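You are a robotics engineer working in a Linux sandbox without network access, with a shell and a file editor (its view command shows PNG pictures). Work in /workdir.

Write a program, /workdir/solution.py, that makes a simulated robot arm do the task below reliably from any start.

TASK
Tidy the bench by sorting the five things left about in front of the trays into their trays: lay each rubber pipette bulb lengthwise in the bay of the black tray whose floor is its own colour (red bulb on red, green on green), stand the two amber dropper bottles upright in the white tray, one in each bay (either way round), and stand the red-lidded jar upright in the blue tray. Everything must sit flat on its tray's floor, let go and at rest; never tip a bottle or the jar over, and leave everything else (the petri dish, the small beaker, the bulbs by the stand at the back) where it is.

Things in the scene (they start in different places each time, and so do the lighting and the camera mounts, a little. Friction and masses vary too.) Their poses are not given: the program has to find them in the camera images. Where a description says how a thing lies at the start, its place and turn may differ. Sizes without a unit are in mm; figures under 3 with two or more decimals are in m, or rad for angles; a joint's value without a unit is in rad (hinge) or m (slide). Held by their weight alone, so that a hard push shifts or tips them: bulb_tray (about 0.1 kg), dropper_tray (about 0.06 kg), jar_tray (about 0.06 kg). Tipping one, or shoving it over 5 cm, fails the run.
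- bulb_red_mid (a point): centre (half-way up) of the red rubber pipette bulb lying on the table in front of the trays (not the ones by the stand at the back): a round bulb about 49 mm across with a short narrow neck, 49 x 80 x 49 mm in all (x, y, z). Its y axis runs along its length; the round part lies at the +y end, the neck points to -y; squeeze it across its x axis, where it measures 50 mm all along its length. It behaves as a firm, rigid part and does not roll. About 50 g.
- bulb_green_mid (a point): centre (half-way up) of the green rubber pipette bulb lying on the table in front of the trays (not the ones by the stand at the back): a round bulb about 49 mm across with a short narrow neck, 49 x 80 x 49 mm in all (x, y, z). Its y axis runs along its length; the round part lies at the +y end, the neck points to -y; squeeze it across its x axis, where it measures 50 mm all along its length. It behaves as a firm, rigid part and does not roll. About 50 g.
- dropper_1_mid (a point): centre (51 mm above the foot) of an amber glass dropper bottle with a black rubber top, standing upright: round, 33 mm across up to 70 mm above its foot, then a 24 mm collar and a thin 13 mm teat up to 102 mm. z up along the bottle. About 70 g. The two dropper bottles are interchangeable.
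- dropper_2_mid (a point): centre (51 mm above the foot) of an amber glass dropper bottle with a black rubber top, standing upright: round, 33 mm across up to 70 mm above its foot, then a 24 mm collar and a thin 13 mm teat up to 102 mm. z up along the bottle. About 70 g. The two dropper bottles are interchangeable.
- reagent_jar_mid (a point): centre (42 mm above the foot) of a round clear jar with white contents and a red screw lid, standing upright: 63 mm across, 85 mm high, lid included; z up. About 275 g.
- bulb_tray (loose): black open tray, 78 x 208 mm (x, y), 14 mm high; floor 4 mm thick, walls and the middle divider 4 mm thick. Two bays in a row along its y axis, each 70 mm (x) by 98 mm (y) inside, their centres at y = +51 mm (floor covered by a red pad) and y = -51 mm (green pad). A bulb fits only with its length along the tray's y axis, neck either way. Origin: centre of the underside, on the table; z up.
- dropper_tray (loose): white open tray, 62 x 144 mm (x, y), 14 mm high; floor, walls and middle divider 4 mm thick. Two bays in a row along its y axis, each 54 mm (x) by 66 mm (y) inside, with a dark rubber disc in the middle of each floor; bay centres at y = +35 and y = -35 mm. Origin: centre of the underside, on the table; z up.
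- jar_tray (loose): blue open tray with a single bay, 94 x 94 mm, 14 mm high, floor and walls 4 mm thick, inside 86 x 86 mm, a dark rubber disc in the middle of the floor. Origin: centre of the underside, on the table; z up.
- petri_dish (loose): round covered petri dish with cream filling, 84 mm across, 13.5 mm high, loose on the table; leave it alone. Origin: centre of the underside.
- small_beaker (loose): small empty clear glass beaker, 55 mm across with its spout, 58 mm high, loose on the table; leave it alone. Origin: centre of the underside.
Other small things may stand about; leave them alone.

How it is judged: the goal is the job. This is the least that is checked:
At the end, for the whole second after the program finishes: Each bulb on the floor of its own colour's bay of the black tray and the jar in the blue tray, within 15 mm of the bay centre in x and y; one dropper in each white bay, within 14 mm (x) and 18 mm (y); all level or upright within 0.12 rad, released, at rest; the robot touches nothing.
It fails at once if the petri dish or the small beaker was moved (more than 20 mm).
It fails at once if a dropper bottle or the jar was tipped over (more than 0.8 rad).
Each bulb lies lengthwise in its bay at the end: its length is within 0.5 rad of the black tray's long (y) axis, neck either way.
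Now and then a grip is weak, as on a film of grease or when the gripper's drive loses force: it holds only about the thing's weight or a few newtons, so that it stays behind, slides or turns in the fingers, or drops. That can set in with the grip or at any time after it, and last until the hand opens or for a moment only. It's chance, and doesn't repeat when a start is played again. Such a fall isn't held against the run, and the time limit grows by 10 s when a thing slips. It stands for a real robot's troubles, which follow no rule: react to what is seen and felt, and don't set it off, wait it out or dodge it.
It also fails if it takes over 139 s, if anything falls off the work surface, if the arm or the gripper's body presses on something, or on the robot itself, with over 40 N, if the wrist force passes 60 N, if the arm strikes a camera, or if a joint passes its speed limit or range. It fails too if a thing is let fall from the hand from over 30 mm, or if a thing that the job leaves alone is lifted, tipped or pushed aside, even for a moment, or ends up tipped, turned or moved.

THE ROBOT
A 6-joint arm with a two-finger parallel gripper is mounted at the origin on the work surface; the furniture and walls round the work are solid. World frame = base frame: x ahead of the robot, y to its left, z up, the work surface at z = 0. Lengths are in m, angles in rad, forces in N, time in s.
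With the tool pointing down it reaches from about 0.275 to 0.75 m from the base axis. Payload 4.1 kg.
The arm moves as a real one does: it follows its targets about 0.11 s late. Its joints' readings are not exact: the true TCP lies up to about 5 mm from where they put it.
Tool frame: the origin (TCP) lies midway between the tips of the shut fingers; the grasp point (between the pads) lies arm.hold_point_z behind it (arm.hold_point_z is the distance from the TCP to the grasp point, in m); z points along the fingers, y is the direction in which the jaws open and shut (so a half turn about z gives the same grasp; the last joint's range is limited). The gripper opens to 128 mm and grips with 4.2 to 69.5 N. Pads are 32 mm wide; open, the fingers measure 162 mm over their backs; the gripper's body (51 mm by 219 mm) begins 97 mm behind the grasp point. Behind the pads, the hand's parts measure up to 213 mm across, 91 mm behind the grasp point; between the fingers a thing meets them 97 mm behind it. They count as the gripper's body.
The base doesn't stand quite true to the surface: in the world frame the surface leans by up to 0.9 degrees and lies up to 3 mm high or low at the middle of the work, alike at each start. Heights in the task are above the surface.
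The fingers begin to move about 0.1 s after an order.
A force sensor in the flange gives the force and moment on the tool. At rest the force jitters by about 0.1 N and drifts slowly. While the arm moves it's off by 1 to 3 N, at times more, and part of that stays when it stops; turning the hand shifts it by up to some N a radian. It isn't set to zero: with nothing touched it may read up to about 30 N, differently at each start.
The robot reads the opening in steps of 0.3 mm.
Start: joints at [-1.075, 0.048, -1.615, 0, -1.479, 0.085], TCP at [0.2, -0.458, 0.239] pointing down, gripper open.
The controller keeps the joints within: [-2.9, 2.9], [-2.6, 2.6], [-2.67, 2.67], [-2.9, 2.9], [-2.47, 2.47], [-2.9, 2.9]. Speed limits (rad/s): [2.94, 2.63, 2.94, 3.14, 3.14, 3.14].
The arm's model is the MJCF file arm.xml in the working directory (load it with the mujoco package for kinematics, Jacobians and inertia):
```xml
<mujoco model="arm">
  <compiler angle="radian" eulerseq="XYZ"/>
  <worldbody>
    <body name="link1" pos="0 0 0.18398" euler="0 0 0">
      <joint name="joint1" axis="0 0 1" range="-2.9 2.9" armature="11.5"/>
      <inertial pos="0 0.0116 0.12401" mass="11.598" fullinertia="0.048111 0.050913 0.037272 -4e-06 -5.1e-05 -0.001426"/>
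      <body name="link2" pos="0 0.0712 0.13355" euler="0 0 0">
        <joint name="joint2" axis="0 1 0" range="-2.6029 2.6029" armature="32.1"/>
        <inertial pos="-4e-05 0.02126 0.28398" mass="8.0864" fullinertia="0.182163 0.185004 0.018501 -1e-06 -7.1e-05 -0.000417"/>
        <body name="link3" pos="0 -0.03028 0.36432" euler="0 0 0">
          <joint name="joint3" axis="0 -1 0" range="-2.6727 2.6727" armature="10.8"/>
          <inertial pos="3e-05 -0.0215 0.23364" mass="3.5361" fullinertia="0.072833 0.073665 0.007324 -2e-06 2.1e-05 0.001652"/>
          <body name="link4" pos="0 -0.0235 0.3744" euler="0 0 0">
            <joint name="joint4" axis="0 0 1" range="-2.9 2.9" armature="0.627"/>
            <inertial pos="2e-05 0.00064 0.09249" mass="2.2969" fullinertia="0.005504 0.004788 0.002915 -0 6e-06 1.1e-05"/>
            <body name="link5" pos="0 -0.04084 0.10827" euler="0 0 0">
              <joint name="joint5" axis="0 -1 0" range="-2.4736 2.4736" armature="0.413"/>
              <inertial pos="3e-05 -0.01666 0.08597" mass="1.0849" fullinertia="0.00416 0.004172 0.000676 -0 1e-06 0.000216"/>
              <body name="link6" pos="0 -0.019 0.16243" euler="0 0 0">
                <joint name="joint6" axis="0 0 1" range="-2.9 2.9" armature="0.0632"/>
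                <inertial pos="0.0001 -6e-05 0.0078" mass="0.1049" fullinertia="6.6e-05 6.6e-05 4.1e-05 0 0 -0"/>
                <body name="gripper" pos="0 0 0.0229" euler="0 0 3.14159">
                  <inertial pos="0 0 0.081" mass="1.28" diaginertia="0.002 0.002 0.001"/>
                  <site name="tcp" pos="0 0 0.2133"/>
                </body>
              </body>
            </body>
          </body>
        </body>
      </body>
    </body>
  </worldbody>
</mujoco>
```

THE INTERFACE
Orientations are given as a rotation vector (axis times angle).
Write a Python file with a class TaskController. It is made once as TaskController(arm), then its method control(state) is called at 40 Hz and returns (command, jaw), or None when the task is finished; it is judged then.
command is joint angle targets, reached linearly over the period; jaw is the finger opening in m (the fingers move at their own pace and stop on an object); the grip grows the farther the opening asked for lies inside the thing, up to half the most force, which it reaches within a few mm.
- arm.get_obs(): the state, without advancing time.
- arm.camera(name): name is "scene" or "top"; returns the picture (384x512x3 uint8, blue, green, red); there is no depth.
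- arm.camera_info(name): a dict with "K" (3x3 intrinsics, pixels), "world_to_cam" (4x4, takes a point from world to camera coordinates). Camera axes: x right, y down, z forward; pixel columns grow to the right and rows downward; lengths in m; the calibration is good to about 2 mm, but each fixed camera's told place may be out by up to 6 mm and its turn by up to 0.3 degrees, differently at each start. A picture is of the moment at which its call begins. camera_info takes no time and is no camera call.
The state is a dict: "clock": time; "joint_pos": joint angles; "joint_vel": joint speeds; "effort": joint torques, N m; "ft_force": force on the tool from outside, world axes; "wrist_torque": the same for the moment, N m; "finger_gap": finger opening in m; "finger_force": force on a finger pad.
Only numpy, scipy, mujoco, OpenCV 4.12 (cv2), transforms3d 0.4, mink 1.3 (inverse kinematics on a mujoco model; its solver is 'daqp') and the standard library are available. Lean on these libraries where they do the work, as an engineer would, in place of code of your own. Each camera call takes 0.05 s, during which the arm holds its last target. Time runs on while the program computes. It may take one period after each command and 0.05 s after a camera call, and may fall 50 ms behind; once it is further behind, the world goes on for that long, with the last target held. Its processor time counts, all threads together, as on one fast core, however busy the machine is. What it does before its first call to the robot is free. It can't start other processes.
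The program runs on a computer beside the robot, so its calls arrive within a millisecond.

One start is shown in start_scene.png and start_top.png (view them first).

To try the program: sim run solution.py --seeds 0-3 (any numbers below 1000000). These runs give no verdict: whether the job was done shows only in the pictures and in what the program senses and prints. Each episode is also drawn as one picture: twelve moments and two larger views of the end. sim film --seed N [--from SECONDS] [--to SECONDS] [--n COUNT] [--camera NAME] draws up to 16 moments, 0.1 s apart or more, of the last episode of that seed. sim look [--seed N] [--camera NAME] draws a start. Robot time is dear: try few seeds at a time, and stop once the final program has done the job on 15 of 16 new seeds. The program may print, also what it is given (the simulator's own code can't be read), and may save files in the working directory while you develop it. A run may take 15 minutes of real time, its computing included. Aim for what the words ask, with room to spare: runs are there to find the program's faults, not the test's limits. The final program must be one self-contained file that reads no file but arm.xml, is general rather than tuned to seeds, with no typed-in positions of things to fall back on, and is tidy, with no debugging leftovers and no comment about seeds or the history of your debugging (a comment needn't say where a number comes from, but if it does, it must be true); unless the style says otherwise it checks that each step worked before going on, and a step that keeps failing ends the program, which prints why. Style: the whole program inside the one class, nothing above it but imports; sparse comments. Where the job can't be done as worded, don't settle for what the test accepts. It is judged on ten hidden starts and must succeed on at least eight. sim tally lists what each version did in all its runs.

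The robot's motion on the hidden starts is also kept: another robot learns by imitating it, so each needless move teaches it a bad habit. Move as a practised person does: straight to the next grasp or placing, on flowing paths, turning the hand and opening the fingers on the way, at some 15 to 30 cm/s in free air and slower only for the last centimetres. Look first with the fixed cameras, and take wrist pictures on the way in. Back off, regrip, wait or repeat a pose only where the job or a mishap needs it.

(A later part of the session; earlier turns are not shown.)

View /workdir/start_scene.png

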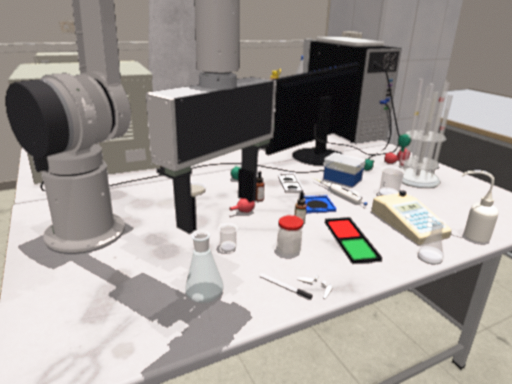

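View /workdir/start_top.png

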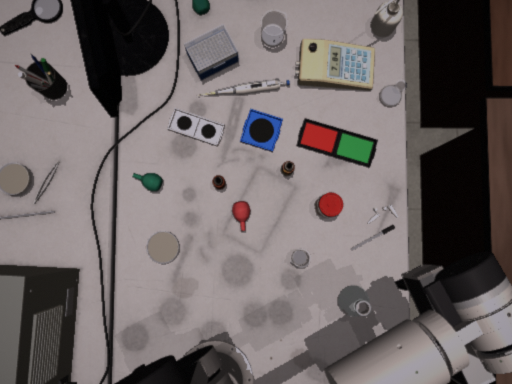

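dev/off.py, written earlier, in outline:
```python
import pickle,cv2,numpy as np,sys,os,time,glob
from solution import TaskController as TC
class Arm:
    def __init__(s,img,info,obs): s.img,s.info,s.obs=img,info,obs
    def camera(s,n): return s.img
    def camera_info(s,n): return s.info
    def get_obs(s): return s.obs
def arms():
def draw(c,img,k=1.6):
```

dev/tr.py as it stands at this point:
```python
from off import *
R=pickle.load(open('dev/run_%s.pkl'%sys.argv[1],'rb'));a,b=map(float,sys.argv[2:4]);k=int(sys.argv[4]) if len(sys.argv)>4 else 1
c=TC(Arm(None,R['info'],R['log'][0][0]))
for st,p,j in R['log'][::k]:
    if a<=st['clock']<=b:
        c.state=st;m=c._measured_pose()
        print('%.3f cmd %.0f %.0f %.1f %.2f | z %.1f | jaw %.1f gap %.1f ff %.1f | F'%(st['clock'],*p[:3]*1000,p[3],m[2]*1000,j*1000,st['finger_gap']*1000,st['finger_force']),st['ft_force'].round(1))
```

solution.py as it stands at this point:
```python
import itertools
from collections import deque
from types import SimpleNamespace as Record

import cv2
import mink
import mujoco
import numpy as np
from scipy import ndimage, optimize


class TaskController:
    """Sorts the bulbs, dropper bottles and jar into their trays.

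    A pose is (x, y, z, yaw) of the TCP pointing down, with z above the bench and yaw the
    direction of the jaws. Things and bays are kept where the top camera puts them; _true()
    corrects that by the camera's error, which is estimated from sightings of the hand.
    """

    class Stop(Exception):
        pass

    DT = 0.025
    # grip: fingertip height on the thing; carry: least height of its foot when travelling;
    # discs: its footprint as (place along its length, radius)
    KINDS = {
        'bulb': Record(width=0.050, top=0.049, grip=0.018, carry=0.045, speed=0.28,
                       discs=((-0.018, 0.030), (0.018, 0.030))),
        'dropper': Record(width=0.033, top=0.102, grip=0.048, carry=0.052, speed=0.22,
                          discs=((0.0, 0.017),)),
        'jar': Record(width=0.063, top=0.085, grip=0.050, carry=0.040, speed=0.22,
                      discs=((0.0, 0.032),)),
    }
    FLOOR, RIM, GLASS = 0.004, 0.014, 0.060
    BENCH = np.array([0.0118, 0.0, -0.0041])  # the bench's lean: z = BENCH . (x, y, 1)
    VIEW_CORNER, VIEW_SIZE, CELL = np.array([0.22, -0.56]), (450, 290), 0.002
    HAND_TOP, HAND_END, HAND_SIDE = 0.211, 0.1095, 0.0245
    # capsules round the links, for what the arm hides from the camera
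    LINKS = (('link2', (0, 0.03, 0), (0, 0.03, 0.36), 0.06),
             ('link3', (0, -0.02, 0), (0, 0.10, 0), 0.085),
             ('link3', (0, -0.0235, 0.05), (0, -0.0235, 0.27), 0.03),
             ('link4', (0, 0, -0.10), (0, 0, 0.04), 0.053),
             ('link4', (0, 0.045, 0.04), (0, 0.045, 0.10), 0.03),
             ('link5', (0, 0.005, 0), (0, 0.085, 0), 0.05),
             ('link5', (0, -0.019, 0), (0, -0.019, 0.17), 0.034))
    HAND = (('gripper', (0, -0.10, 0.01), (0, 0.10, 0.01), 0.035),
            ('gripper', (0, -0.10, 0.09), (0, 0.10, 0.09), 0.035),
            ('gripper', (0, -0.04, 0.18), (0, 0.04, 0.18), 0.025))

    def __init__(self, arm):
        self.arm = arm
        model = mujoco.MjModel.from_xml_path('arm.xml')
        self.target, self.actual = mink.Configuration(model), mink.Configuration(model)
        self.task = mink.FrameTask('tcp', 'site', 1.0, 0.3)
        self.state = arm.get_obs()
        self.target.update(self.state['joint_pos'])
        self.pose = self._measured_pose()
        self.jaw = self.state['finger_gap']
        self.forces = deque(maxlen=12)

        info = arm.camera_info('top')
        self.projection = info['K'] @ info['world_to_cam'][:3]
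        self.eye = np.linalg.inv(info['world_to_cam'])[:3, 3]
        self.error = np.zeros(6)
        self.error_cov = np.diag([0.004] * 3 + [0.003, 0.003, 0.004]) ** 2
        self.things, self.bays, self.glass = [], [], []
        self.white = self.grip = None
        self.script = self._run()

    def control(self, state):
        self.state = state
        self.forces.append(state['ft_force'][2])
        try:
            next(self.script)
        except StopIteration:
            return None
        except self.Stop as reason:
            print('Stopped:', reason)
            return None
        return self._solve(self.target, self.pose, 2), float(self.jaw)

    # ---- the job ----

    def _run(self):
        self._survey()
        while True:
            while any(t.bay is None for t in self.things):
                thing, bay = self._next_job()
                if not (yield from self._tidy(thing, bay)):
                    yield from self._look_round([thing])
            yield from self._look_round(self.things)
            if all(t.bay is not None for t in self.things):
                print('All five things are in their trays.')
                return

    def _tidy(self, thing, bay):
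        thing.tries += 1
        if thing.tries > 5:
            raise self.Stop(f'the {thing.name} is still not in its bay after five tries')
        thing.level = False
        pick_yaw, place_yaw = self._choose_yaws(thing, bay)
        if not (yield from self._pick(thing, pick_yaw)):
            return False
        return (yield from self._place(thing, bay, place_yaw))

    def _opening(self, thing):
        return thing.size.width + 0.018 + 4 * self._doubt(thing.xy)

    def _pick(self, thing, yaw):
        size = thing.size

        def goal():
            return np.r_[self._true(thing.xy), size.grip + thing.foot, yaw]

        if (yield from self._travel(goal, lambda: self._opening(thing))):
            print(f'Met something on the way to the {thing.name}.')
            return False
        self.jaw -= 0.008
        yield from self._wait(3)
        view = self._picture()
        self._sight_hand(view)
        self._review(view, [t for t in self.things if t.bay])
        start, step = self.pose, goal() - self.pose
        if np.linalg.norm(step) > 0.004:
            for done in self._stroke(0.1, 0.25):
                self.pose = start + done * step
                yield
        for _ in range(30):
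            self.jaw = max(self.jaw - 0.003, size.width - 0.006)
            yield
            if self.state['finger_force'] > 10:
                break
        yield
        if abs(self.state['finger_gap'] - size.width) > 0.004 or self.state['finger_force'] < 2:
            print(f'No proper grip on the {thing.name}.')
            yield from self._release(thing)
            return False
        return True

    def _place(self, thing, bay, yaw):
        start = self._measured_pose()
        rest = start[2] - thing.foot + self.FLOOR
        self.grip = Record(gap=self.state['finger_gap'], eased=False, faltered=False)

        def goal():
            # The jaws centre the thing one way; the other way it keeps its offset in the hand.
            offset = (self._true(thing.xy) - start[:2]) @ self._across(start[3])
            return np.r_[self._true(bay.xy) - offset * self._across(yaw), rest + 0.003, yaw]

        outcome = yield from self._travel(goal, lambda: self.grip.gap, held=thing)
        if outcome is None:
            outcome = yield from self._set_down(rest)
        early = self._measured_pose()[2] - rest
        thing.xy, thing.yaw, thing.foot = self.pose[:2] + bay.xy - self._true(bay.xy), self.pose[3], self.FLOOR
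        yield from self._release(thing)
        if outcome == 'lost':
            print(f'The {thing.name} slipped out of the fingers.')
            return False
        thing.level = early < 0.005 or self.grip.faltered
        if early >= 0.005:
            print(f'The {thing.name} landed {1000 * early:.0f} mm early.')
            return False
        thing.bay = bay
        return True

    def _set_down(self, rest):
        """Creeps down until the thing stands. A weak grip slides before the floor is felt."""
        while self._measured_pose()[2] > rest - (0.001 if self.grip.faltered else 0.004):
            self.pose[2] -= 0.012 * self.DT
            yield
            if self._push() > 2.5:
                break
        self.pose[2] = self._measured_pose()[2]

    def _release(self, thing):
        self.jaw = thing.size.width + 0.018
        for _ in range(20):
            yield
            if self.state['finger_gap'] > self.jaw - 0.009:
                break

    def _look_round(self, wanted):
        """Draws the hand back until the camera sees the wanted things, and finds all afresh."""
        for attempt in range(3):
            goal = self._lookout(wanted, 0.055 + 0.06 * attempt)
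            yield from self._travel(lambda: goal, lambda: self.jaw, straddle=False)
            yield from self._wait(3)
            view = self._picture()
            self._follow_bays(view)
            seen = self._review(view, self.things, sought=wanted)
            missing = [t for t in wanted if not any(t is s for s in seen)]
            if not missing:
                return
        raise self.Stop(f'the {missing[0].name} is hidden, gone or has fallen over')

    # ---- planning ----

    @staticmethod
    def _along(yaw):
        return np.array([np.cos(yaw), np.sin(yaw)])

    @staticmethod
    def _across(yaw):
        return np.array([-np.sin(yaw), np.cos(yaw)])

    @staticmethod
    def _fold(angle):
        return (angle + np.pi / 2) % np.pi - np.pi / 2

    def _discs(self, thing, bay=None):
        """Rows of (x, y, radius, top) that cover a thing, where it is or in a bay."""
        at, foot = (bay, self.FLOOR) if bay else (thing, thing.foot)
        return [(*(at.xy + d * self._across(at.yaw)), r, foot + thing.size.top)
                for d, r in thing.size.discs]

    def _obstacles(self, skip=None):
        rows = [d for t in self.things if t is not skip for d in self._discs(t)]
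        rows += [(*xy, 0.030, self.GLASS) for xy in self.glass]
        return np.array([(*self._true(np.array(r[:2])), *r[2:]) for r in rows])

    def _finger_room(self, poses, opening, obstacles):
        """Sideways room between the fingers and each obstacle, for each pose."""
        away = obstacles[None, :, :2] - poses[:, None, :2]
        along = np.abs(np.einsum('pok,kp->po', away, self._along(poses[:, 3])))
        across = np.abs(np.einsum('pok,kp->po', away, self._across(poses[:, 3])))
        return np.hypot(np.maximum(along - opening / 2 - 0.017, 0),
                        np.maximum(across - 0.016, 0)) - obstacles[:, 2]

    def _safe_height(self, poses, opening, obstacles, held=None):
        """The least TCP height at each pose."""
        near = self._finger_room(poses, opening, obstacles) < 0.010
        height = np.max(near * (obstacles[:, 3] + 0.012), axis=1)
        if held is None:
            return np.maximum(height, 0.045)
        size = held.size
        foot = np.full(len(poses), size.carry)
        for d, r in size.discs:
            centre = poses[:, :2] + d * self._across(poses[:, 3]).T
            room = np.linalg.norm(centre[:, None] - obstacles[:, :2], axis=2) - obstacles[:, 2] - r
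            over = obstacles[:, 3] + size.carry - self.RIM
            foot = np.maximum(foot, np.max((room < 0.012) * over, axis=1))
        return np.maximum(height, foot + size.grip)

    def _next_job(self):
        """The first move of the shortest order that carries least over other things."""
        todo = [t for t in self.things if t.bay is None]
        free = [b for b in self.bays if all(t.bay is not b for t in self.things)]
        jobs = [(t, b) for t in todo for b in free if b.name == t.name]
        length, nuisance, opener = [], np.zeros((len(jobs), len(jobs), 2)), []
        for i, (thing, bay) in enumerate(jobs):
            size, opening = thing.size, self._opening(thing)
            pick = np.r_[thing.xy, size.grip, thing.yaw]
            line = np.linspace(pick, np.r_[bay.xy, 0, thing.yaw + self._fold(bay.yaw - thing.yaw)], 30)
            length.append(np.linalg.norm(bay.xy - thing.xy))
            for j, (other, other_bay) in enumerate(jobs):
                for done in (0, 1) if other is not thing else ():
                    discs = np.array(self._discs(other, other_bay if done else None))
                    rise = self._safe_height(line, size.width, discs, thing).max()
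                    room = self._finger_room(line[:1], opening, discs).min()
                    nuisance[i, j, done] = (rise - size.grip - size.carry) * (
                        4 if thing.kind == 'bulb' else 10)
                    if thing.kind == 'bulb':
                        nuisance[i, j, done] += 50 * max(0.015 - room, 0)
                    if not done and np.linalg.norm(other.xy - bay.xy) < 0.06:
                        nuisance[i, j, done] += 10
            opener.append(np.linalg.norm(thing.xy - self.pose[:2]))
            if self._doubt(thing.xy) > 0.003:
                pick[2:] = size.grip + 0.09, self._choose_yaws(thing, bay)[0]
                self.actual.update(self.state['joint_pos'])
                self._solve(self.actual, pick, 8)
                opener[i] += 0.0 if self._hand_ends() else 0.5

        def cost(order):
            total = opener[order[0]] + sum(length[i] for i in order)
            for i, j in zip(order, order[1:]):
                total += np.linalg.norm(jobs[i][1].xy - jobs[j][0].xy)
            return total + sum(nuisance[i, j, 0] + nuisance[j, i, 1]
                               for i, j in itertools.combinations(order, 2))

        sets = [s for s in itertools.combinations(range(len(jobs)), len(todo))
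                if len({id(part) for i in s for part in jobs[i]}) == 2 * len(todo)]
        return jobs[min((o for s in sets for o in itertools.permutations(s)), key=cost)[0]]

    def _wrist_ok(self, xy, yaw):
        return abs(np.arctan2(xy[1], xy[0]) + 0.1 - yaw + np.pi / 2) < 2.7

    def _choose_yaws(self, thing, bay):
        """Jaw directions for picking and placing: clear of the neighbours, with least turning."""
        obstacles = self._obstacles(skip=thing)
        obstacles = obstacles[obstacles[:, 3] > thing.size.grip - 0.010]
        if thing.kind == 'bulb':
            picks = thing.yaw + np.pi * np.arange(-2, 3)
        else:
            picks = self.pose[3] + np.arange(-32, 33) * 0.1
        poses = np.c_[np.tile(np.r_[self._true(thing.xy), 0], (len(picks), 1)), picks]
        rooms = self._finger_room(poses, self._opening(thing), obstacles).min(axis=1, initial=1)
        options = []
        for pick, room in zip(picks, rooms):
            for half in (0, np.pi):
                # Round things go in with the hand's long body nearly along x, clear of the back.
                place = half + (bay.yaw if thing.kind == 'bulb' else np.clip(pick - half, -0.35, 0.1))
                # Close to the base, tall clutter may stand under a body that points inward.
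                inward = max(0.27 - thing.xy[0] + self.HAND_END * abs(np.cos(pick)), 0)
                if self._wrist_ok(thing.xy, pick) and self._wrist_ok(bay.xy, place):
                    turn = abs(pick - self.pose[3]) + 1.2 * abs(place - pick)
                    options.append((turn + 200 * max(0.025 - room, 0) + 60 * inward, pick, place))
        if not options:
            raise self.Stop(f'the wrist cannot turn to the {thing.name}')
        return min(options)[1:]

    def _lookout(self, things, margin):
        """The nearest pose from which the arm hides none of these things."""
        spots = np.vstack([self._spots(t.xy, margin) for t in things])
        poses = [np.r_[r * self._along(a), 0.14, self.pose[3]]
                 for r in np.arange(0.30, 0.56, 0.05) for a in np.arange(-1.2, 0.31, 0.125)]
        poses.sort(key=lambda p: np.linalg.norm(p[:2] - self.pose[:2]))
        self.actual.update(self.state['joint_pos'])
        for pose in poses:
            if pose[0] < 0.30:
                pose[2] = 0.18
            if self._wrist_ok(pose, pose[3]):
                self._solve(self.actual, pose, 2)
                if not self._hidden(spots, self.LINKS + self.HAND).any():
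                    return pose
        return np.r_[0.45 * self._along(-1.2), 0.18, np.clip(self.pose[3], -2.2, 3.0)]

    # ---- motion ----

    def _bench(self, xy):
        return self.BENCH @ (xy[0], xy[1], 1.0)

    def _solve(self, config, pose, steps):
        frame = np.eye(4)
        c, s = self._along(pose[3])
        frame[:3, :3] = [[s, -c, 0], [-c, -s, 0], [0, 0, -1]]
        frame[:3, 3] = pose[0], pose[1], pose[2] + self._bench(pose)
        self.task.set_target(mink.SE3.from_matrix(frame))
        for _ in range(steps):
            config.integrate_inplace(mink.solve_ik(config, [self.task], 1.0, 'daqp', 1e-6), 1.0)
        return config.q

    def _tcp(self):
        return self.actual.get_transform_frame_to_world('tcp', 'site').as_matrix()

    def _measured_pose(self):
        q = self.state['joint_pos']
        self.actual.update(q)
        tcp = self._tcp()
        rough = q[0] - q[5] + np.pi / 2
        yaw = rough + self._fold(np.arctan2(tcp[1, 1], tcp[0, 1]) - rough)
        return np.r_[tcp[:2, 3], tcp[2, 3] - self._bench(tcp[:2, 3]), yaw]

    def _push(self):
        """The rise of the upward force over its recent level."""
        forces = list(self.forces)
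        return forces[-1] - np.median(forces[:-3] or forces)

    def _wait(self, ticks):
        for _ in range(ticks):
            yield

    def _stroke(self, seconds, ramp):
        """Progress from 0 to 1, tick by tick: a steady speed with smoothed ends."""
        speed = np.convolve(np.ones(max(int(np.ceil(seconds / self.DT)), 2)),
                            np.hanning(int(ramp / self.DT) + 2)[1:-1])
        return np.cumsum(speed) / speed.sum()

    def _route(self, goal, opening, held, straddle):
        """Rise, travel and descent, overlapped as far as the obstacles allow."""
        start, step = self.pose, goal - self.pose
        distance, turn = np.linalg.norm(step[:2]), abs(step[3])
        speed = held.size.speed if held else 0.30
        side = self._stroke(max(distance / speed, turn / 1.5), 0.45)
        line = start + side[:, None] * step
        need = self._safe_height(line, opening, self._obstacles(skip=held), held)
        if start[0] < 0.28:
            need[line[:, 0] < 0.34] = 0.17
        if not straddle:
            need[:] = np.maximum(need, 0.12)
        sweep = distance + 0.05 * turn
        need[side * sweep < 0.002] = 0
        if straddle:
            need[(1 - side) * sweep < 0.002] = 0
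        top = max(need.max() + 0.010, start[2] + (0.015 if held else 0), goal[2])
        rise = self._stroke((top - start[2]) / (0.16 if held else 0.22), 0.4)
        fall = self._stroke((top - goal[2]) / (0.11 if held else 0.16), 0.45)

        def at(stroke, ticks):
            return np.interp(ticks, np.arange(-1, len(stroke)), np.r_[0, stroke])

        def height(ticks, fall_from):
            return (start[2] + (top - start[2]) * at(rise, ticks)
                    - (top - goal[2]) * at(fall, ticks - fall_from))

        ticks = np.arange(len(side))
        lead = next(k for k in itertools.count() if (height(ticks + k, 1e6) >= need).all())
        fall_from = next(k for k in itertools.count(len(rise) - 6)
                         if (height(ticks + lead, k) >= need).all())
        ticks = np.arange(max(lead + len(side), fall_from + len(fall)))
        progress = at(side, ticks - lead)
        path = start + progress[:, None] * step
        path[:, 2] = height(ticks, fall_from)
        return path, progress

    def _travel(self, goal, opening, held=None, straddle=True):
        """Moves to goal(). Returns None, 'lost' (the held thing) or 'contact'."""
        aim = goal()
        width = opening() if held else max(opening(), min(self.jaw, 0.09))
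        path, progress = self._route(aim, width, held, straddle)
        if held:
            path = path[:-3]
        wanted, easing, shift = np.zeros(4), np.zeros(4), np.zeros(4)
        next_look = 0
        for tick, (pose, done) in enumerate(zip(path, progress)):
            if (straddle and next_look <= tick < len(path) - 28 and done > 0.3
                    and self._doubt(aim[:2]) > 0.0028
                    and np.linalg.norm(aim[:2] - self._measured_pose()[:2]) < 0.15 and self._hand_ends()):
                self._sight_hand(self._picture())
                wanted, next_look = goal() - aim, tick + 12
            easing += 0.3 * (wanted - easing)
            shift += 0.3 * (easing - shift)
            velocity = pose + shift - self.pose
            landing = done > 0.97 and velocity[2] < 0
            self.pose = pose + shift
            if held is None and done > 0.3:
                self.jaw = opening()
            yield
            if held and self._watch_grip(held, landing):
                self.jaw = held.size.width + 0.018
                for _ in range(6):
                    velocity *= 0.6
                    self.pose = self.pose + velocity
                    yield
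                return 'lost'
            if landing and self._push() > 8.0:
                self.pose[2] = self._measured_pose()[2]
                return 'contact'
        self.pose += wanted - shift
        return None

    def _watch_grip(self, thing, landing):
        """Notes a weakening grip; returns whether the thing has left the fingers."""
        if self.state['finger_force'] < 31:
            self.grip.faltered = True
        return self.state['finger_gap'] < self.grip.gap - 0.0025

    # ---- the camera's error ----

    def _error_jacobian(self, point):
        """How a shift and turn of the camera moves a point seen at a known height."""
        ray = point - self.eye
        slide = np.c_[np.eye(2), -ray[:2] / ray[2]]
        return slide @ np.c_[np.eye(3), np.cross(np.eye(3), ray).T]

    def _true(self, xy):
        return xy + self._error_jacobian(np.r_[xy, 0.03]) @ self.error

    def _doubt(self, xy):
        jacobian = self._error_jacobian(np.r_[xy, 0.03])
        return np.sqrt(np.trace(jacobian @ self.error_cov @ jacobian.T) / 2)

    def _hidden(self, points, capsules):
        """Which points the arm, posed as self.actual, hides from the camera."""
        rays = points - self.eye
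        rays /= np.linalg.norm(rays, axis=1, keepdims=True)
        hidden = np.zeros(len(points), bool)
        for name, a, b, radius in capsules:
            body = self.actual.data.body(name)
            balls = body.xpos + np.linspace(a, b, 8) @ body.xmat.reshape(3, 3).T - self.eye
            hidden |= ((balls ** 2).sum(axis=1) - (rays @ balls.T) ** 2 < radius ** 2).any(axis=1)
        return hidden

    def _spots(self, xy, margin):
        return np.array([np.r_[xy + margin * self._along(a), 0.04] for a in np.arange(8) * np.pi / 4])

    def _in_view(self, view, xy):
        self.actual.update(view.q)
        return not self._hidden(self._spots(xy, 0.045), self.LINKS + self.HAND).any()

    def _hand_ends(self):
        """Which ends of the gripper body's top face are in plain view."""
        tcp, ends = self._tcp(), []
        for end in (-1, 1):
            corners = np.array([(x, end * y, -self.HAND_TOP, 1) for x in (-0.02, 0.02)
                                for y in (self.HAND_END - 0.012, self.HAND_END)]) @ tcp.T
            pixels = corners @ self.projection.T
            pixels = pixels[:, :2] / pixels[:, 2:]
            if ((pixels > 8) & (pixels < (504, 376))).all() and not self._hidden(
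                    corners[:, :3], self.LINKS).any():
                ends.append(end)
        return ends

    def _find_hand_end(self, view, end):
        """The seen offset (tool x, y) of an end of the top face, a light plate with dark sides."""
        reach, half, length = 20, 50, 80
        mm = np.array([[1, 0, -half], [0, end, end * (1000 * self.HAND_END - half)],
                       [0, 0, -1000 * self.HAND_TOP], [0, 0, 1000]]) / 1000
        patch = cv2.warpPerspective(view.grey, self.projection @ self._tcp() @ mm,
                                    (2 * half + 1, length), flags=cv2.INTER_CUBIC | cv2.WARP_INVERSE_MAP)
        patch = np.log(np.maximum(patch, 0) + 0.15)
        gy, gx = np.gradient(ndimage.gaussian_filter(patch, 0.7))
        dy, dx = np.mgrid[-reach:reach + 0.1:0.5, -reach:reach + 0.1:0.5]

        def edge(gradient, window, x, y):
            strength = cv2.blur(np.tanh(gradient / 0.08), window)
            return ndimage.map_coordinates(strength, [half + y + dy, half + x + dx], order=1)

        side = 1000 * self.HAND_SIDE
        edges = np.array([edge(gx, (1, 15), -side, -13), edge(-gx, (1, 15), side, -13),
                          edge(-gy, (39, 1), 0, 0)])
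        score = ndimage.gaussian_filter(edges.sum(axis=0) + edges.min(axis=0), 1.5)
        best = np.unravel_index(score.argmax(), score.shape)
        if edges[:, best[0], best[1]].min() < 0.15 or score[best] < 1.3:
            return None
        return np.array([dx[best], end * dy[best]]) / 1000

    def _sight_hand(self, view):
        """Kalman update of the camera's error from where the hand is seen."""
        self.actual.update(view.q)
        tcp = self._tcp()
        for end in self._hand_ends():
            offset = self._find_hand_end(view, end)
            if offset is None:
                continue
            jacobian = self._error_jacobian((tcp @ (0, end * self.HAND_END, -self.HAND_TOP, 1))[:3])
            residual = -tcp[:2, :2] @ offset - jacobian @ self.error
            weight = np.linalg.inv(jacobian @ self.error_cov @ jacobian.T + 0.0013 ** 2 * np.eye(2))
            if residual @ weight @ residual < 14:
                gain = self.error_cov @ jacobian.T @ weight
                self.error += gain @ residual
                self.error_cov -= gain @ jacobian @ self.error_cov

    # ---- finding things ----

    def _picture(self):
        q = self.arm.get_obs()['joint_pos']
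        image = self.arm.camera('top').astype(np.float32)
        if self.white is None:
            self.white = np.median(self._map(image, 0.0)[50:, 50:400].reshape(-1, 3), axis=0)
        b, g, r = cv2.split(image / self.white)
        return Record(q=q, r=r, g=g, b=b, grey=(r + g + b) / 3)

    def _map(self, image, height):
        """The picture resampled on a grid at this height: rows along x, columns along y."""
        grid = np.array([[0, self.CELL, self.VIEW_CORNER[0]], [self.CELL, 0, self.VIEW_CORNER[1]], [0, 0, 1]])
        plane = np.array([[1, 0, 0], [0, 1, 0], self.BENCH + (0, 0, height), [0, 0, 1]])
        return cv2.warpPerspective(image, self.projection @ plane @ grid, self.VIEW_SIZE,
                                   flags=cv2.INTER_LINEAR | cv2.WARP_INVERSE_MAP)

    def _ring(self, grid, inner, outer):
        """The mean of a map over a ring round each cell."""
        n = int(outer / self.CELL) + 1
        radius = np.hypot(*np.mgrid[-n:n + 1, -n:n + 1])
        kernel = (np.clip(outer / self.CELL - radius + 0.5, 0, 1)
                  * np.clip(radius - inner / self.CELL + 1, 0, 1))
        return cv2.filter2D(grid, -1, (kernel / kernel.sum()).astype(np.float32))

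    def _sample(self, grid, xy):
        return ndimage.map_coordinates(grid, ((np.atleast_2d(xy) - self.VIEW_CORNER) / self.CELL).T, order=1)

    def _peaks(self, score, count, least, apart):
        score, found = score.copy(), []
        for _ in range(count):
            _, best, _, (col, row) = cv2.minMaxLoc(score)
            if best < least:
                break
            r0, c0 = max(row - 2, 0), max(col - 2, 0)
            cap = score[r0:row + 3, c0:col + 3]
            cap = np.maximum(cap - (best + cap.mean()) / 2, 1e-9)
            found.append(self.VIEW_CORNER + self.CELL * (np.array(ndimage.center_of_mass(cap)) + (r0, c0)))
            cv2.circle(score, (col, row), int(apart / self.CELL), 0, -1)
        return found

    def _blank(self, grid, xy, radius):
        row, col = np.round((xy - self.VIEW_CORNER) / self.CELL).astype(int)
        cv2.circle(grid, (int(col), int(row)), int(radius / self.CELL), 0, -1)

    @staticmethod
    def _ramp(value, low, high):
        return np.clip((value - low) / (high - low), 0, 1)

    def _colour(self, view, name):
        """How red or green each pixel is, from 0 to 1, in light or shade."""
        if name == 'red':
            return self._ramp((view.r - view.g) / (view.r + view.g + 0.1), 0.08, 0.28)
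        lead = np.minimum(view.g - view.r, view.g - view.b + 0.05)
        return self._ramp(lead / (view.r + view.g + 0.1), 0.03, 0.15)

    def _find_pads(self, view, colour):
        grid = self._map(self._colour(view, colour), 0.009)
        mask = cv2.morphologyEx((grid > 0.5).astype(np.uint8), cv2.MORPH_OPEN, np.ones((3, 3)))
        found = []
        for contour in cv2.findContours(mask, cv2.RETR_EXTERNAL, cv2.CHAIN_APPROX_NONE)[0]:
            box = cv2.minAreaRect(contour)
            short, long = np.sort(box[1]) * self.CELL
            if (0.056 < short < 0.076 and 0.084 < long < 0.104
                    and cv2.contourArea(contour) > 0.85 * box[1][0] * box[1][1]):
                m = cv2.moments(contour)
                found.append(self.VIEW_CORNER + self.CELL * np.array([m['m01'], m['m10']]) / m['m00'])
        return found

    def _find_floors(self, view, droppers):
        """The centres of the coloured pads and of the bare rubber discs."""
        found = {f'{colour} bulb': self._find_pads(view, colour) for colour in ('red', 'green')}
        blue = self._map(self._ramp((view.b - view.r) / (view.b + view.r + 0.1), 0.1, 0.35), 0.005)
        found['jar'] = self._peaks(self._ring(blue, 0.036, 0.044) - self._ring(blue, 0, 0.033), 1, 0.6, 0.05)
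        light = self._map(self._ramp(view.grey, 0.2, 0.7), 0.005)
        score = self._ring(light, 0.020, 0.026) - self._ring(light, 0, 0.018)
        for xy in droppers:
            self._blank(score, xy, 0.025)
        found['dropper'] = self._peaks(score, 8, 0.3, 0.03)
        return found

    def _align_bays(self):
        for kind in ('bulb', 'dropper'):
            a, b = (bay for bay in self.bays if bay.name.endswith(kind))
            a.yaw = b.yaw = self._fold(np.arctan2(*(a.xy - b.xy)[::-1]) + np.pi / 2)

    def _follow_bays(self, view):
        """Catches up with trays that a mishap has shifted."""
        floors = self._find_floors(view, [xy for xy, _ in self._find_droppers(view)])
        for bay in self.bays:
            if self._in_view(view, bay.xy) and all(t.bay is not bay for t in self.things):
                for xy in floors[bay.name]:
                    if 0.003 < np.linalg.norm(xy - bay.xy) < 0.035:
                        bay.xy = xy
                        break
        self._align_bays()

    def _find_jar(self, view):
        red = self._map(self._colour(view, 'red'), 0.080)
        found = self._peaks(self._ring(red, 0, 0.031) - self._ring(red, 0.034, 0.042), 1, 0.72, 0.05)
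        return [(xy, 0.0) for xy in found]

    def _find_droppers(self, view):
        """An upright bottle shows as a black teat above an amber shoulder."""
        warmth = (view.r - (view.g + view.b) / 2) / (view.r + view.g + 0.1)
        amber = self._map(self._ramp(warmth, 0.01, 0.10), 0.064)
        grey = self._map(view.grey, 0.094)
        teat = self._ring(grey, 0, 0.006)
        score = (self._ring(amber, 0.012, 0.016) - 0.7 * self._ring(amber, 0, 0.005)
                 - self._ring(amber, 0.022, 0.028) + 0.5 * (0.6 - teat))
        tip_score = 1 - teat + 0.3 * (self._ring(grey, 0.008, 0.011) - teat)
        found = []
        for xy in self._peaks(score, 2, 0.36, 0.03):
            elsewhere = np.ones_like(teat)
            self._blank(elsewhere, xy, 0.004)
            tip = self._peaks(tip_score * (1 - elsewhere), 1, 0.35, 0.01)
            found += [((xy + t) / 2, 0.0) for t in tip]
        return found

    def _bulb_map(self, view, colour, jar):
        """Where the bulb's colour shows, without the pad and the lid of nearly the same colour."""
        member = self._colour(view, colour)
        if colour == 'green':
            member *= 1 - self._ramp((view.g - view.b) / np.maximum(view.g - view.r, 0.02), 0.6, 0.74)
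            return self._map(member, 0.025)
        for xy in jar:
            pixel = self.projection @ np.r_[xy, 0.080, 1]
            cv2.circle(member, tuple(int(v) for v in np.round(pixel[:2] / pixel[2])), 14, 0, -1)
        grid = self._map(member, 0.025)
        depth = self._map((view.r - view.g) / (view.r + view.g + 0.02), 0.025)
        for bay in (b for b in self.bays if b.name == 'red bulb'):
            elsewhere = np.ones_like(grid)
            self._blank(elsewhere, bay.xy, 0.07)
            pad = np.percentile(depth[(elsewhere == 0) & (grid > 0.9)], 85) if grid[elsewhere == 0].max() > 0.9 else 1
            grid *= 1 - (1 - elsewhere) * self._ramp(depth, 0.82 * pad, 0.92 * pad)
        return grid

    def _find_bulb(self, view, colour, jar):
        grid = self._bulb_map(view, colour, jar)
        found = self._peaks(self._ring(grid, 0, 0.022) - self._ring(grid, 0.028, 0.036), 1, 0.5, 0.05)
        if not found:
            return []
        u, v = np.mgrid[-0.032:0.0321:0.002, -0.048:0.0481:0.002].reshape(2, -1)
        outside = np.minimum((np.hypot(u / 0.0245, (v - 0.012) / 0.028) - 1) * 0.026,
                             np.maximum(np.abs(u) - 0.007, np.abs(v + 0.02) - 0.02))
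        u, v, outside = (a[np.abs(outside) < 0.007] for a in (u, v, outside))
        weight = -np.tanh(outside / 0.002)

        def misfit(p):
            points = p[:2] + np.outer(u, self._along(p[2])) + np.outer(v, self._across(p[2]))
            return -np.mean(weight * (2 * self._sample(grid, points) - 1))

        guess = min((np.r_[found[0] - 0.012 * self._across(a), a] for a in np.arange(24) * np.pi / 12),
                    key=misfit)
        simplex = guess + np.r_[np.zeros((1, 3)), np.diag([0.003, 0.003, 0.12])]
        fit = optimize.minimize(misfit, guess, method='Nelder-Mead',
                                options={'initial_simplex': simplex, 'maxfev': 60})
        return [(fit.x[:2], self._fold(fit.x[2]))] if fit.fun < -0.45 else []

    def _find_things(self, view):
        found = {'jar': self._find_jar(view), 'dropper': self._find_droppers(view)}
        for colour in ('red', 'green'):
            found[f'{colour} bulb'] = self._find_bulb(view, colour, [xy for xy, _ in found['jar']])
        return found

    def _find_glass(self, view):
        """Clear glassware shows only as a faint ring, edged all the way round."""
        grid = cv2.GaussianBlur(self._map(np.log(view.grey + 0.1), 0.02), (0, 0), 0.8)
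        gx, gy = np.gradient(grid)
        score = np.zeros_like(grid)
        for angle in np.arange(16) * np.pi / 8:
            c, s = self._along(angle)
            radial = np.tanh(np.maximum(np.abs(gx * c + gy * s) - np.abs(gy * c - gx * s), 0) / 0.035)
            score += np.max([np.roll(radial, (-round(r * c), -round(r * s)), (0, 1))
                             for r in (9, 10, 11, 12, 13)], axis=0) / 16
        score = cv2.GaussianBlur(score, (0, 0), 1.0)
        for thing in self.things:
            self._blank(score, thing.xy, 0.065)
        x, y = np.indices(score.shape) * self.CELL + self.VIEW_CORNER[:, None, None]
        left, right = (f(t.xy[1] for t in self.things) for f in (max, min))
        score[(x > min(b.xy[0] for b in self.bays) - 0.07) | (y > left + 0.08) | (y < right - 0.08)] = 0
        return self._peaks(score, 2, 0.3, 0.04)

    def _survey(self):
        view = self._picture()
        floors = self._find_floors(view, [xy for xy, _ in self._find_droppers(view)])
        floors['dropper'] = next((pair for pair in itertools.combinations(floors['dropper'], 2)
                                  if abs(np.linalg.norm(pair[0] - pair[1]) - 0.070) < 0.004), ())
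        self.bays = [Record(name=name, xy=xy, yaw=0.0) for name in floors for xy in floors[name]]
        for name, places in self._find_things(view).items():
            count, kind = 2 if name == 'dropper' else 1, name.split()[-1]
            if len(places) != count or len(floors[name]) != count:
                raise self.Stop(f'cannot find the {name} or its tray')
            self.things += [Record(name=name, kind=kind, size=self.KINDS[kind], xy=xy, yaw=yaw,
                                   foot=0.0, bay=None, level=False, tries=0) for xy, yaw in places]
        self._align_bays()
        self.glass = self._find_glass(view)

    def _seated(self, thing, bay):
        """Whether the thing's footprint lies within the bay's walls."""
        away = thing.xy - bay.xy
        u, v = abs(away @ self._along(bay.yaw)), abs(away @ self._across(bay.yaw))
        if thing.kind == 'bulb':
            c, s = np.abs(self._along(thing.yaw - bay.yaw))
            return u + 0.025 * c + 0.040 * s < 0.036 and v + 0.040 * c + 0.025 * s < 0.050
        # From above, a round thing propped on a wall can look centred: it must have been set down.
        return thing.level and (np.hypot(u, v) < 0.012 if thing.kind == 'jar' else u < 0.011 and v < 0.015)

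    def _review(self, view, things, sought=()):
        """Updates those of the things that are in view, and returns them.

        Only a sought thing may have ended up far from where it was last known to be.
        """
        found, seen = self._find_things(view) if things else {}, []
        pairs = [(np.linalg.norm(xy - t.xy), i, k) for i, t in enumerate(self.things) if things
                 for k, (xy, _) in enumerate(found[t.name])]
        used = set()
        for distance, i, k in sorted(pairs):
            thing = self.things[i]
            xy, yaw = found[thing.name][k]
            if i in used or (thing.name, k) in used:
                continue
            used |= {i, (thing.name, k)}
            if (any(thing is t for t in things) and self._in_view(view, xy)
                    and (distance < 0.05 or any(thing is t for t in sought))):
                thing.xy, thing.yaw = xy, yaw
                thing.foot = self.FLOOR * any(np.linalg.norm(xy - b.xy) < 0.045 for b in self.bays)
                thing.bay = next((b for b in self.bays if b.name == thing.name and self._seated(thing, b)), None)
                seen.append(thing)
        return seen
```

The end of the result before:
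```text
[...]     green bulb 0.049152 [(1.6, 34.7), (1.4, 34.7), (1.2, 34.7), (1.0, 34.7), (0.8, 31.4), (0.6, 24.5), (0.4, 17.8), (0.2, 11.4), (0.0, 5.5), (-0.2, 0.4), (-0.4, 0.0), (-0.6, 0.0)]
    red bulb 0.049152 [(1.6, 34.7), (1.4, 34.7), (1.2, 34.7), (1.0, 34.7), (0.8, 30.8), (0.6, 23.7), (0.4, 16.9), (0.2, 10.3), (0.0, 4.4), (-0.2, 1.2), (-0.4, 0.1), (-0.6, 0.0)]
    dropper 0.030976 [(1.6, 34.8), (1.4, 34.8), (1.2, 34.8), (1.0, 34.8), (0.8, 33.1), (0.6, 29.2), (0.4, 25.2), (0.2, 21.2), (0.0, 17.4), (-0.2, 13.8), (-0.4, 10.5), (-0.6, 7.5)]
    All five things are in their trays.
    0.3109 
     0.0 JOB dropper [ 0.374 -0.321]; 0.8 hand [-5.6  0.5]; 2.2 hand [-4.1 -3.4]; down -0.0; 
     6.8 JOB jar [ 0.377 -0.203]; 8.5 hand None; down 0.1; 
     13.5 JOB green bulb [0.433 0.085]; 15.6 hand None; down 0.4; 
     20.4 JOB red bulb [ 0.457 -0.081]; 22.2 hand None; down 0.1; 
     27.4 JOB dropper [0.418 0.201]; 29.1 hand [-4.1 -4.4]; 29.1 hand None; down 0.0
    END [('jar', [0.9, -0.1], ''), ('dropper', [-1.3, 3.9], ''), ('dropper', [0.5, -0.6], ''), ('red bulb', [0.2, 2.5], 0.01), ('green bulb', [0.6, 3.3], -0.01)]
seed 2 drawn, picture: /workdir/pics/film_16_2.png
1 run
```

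```bash
cd /workdir; cat > dev/hp.py <<'E'
from off import *
o=[]
for tag in sys.argv[1:]:
    R=pickle.load(open('dev/run_%s.pkl'%tag,'rb'));a=Arm(R['pics'][0][1],R['info'],R['pics'][0][0]);c=TC(a);c._picture();line=[]
    for ob,im in R['pics']:
        a.img,a.obs=im,ob;v=c._picture();c.actual.update(v.q)
        for e in c._hand_ends():
            f=c._find_hand_end(v,e)
            mm=np.array([[.5,0,-50],[0,e*.5,e*59.5],[0,0,-211],[0,0,1000]])/1000
            p=cv2.warpPerspective(im,c.projection@c._tcp()@mm,(200,160),flags=cv2.INTER_CUBIC|cv2.WARP_INVERSE_MAP);p=cv2.convertScaleAbs(p,alpha=1.15)
            t='None' if f is None else str((-1000*c._tcp()[:2,:2]@f).round(1))
            if f is not None:
                for s in(-1,1):cv2.circle(p,(int(100+2000*f[0]+s*49),int(100+2000*e*f[1])),2,(0,0,255),-1)
            cv2.putText(p,tag[2:]+' '+t+('m' if np.abs(ob['joint_vel']).max()>.1 else ''),(2,152),0,.42,(255,0,0));o.append(p);line.append(t)
    print(tag,*line)
o+=[o[0]*0]*(-len(o)%10)
cv2.imwrite('dev/hp.png',np.vstack([np.hstack(o[k:k+10]) for k in range(0,len(o),10)]))
E
python dev/hp.py 0.2599 0.2974 0.3109
```

View /workdir/dev/hp.png

```text
0.2599 [-4.5 -2.6] [-3.6 -3.4] [-3.5 -2.8] [-5.2 -4.6] [-3.8 -3.5] [-3.6 -3. ]
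0.2974 [ 1.9 -9.8] [  4.1 -10.7] [ 5.1 -9.8] [ 4.8 -7.9] [ 5.4 -8.5] [ 5.3 -7.5] [ 5.3 -8. ] [ 5.6 -6. ] [ 5.  -9.6] [ 4.7 -7.1]
0.3109 [-5.6  0.5] [-4.1 -3.4] None None None [-4.1 -4.4] None None None
```

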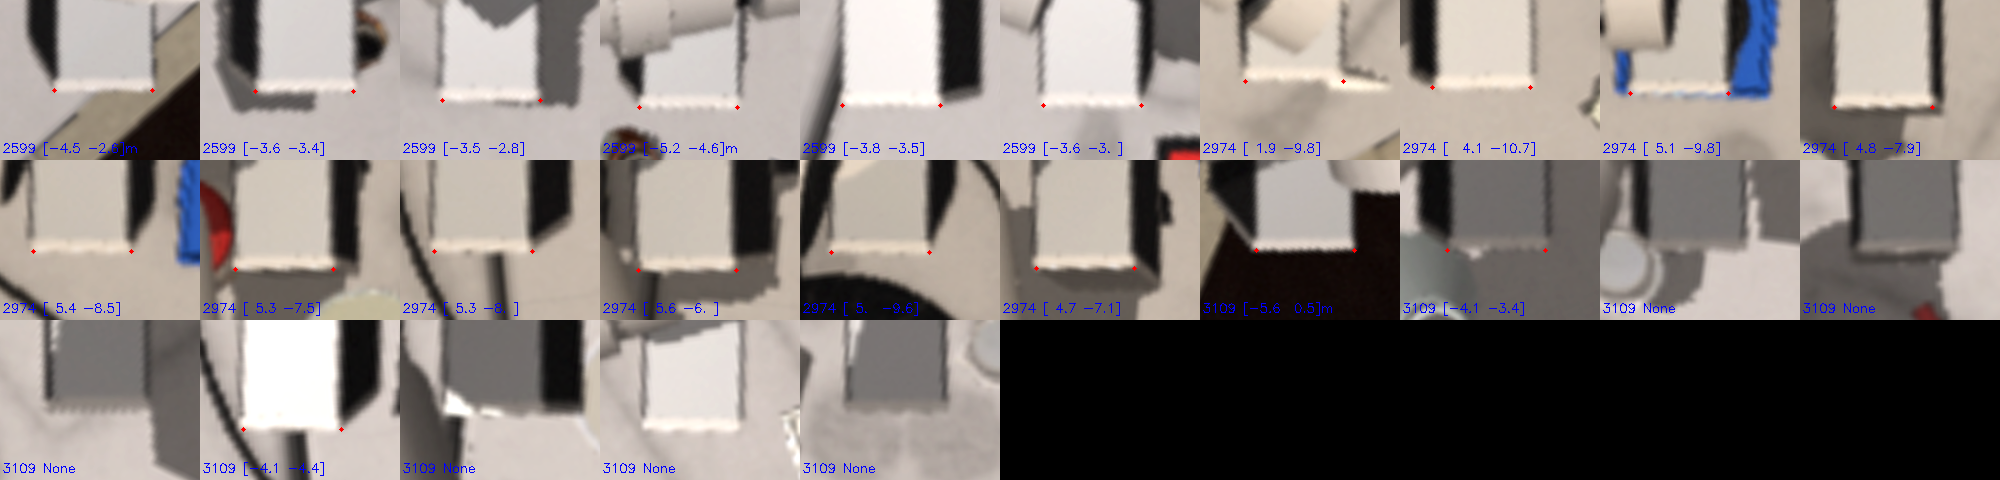

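```bash
cd /workdir; python - <<'E'
s=open('solution.py').read()
def between(a,b,new):
    global s
    i=s.index(a);j=s.index(b,i) if b else len(s);s=s[:i]+new+s[j:]
def rep(a,b):
    global s
    assert s.count(a)==1,a;s=s.replace(a,b)
between("        side = 1000 * self.HAND_SIDE","        best = np.unravel",'''        # The end cap is lighter than the plate, and darker than the bench only when in shade.
        side, end_edge = 1000 * self.HAND_SIDE, np.maximum(-gy, gy - 0.05)
        edges = np.array([edge(gx, (1, 15), -side, -13), edge(-gx, (1, 15), side, -13),
                          edge(end_edge, (39, 1), 0, 0)])
        cap = np.minimum(edge(gy, (39, 1), 0, -5.5), 0.3)
        score = ndimage.gaussian_filter(edges.sum(axis=0) + edges.min(axis=0) + cap, 1.5)
''')
rep("< 0.15 or score[best] < 1.3","< 0.12 or score[best] < 1.2")
between("    def _watch_grip(","    # ---- the camera's",'''    def _watch_grip(self, thing, landing):
        """Reacts to a weakening grip; returns whether the thing has left the fingers."""
        grip, force = self.grip, self.state['finger_force']
        if force < 32:
            grip.faltered = True
        elif grip.faltered and landing:
            # The thing may have slid and land early; a lighter grip then gives way.
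            self.jaw = grip.gap - thing.size.light
        return self.state['finger_gap'] < grip.gap - 0.0025 or force < 0.5

''')
rep("eased=False, ","")
between("    # grip: fingertip","    FLOOR, RIM",'''    # grip: fingertip height on the thing; light: squeeze for about half the grip force;
    # carry: least height of its foot in travel; discs: footprint as (place along it, radius)
    KINDS = {
        'bulb': Record(width=0.050, top=0.049, grip=0.018, light=0.0004, carry=0.045, speed=0.28,
                       discs=((-0.018, 0.030), (0.018, 0.030))),
        'dropper': Record(width=0.033, top=0.102, grip=0.048, light=0.0, carry=0.052, speed=0.22,
                          discs=((0.0, 0.017),)),
        'jar': Record(width=0.063, top=0.085, grip=0.050, light=0.0, carry=0.040, speed=0.22,
                      discs=((0.0, 0.032),)),
    }
''')
open('solution.py','w').write(s)
E
python dev/hp.py 0.2599 0.2974 0.3109; cat solution.py dev/wrap.py > dev/d.py; sim run dev/d.py --seeds 3-8
```

```text
0.2599 [-4.5 -2.6] [-3.6 -3.4] [-3.5 -2.8] [-5.2 -4.6] [-3.3 -3.7] [-3.6 -3. ]
0.2974 [  2.1 -10.2] [  4.1 -10.7] [ 5.1 -9.8] [ 4.3 -7.9] [ 5.4 -8.5] [ 4.8 -7.6] [ 5.3 -8. ] [ 5.6 -6. ] [ 5.  -9.6] [ 4.7 -7.1]
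0.3109 [-5.6  0.5] [-4.6 -3.6] None None None [-4.1 -4.4] [-2.3 -2.2] None None
seed 3: ran (32.03 s, 0.23 s of it while the program computed)
  peaks (forces smoothed over 0.04 s; joint_speed as a share of its limit): {'wrist_N': 23.38, 'joint_speed': 0.43}
  printed:
    All five things are in their trays.
    0.3265 
     0.0 JOB red bulb [ 0.535 -0.008]; 1.9 hand [-1.   1.8]; 3.1 hand [0.4 3.6]; down 0.1; 
     5.9 JOB jar [ 0.427 -0.064]; 7.9 hand [-0.5 -0. ]; 7.9 hand [0.3 3. ]; down 0.0; 
     11.2 JOB dropper [0.452 0.15 ]; 13.2 hand [1.4 1.6]; 13.2 hand [1.7 5.6]; down 0.3; 
     18.1 JOB dropper [ 0.477 -0.226]; down 0.1; 
     23.3 JOB green bulb [ 0.444 -0.311]; 25.1 hand [-1.6  1.9]; down 0.1
    END [('jar', [-0.0, 1.6], ''), ('dropper', [0.1, -0.0], ''), ('dropper', [0.6, 2.6], ''), ('red bulb', [2.2, 0.3], -0.01), ('green bulb', [2.1, -0.5], -0.02)]
seed 4: ran (30.73 s, 0.21 s of it while the program computed)
  peaks (forces smoothed over 0.04 s; joint_speed as a share of its limit): {'wrist_N': 28.35, 'joint_speed': 0.45}
  printed:
    All five things are in their trays.
    0.3056 
     0.0 JOB dropper [ 0.436 -0.297]; 1.0 hand [ 2.4 -5.1]; 2.2 hand [ 3.8 -7.1]; down -0.0; 
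     5.4 JOB jar [0.483 0.085]; 7.6 hand [ 6.8 -2.8]; 7.6 hand [ 4.6 -1. ]; down 0.1; 
     11.6 JOB red bulb [ 0.442 -0.203]; 13.3 hand [ 5.6 -5.4]; down 0.1; 
     16.7 JOB dropper [0.458 0.22 ]; 18.5 hand [ 6.1 -1.1]; 18.5 hand [ 5.1 -0.7]; down -1.3 WEAK; 
     22.4 JOB green bulb [ 0.421 -0.075]; 24.3 hand None; down 0.1
    END [('jar', [1.0, 0.5], ''), ('dropper', [-3.4, -2.6], ''), ('dropper', [-2.1, 3.1], ''), ('red bulb', [2.1, 2.5], -0.06), ('green bulb', [1.4, 0.4], -0.0)]
seed 5: ran (33.22 s, 0.22 s of it while the program computed)
  peaks (forces smoothed over 0.04 s; joint_speed as a share of its limit): {'wrist_N': 25.57, 'joint_speed': 0.41}
  printed:
    All five things are in their trays.
    0.2826 
     0.0 JOB green bulb [ 0.478 -0.112]; 1.5 hand [-0.9 -4.7]; 2.6 hand None; 2.6 hand [ 0.5 -3. ]; down 0.1; 
     5.6 JOB dropper [ 0.474 -0.028]; 7.7 hand [-0.4 -3.6]; 7.7 hand [-0. -3.]; down 0.2; 
     11.2 JOB jar [0.523 0.123]; 13.7 hand [ 2.2 -2.3]; 13.7 hand [1.5 0.1]; down 0.1; 
     18.0 JOB red bulb [ 0.445 -0.295]; 19.7 hand [-0.2 -5.1]; down 0.0; 
     23.7 JOB dropper [0.422 0.226]; 26.0 hand [ 1.6 -0.3]; 26.0 hand [ 0.6 -0.4]; down 2.0 WEAK
    END [('jar', [0.8, 0.6], ''), ('dropper', [-3.4, 1.5], ''), ('dropper', [-3.7, 3.6], ''), ('red bulb', [2.0, -0.2], -0.02), ('green bulb', [0.1, -0.6], -0.01)]
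seed 6: ran (37.98 s, 0.28 s of it while the program computed)
  peaks (forces smoothed over 0.04 s; joint_speed as a share of its limit): {'wrist_N': 20.69, 'joint_speed': 0.49}
  printed:
    The green bulb slipped out of the fingers.
    All five things are in their trays.
    0.3522 
     0.0 JOB red bulb [ 0.427 -0.3  ]; 0.9 hand [-3.2  1.7]; 2.4 hand [-2.2 -0.3]; down 0.3; 
     5.7 JOB dropper [0.554 0.05 ]; 7.7 hand [ 1.1 -1.5]; 7.7 hand [1.5 0.6]; down 0.1; 
     12.2 JOB jar [ 0.415 -0.159]; 14.6 hand [ 0.1 -2.5]; 14.6 hand [-0.5 -0.5]; down -0.0; 
     18.2 JOB green bulb [0.485 0.149]; 20.2 hand [ 2.3 -1. ]; 21.22 !!lost; 
     22.4 JOB green bulb [0.483 0.149]; 24.1 hand [ 2.3 -1.5]; down 0.6; 
     28.2 JOB dropper [0.45  0.019]; 30.7 hand [ 1.1 -1.5]; 30.7 hand [0.5 1. ]; down 0.1
    END [('jar', [1.9, 1.0], ''), ('dropper', [0.7, 2.5], ''), ('dropper', [1.7, 1.3], ''), ('red bulb', [-0.2, 2.7], 0.0), ('green bulb', [4.1, -0.6], -0.0)]
seed 7: ran (32.73 s, 0.28 s of it while the program computed)
  peaks (forces smoothed over 0.04 s; joint_speed as a share of its limit): {'wrist_N': 31.82, 'joint_speed': 0.42}
  printed:
    The green bulb landed 6 mm early.
    All five things are in their trays.
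    0.2670 
     0.0 JOB dropper [0.428 0.028]; 1.8 hand [ 0.1 -3. ]; 1.8 hand [-0.9 -0.7]; 3.1 hand [ 0.3 -3. ]; 3.1 hand [0.4 0.6]; down 0.1; 
     6.3 JOB green bulb [0.49  0.212]; 8.2 hand [ 0.1 -1.4]; 11.35 !!contact; 
     13.2 JOB red bulb [ 0.509 -0.124]; 14.9 hand [-2.5 -4.6]; down 0.2; 
     18.0 JOB jar [ 0.433 -0.057]; 20.0 hand [-1. -4.]; down 0.2; 
     23.8 JOB dropper [ 0.41  -0.306]; down -0.0
    END [('jar', [2.4, -0.1], ''), ('dropper', [-0.5, 0.7], ''), ('dropper', [-2.3, -3.3], ''), ('red bulb', [4.3, -2.3], -0.04), ('green bulb', [3.1, 2.4], 0.04)]
seed 8: ran (33.73 s, 0.21 s of it while the program computed)
  peaks (forces smoothed over 0.04 s; joint_speed as a share of its limit): {'wrist_N': 19.06, 'joint_speed': 0.38}
  printed:
    All five things are in their trays.
    0.2607 
     0.0 JOB red bulb [ 0.331 -0.306]; 1.4 hand [-1.6  1.4]; 2.7 hand [-3.5 -0.5]; down 0.6; 
     6.3 JOB jar [0.525 0.004]; 8.2 hand [ 0.3 -2.5]; down 0.1; 
     10.9 JOB dropper [0.527 0.122]; 12.7 hand [ 1.4 -1.6]; down 0.2; 
     17.4 JOB green bulb [0.428 0.2  ]; 20.8 hand [-0.1  1.8]; 20.8 hand [-6.8 12.4]; down 0.4; 
     25.0 JOB dropper [ 0.453 -0.102]; 27.1 hand None; down 0.1
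    END [('jar', [-0.4, 0.3], ''), ('dropper', [-3.0, 1.8], ''), ('dropper', [-2.1, 5.2], ''), ('red bulb', [-1.7, 5.0], 0.01), ('green bulb', [0.1, -2.6], 0.02)]
seed 3 drawn, picture: /workdir/pics/film_22_3.png
seed 4 drawn, picture: /workdir/pics/film_22_4.png
seed 5 drawn, picture: /workdir/pics/film_22_5.png
seed 6 drawn, picture: /workdir/pics/film_22_6.png
seed 7 drawn, picture: /workdir/pics/film_22_7.png
seed 8 drawn, picture: /workdir/pics/film_22_8.png
6 run
```

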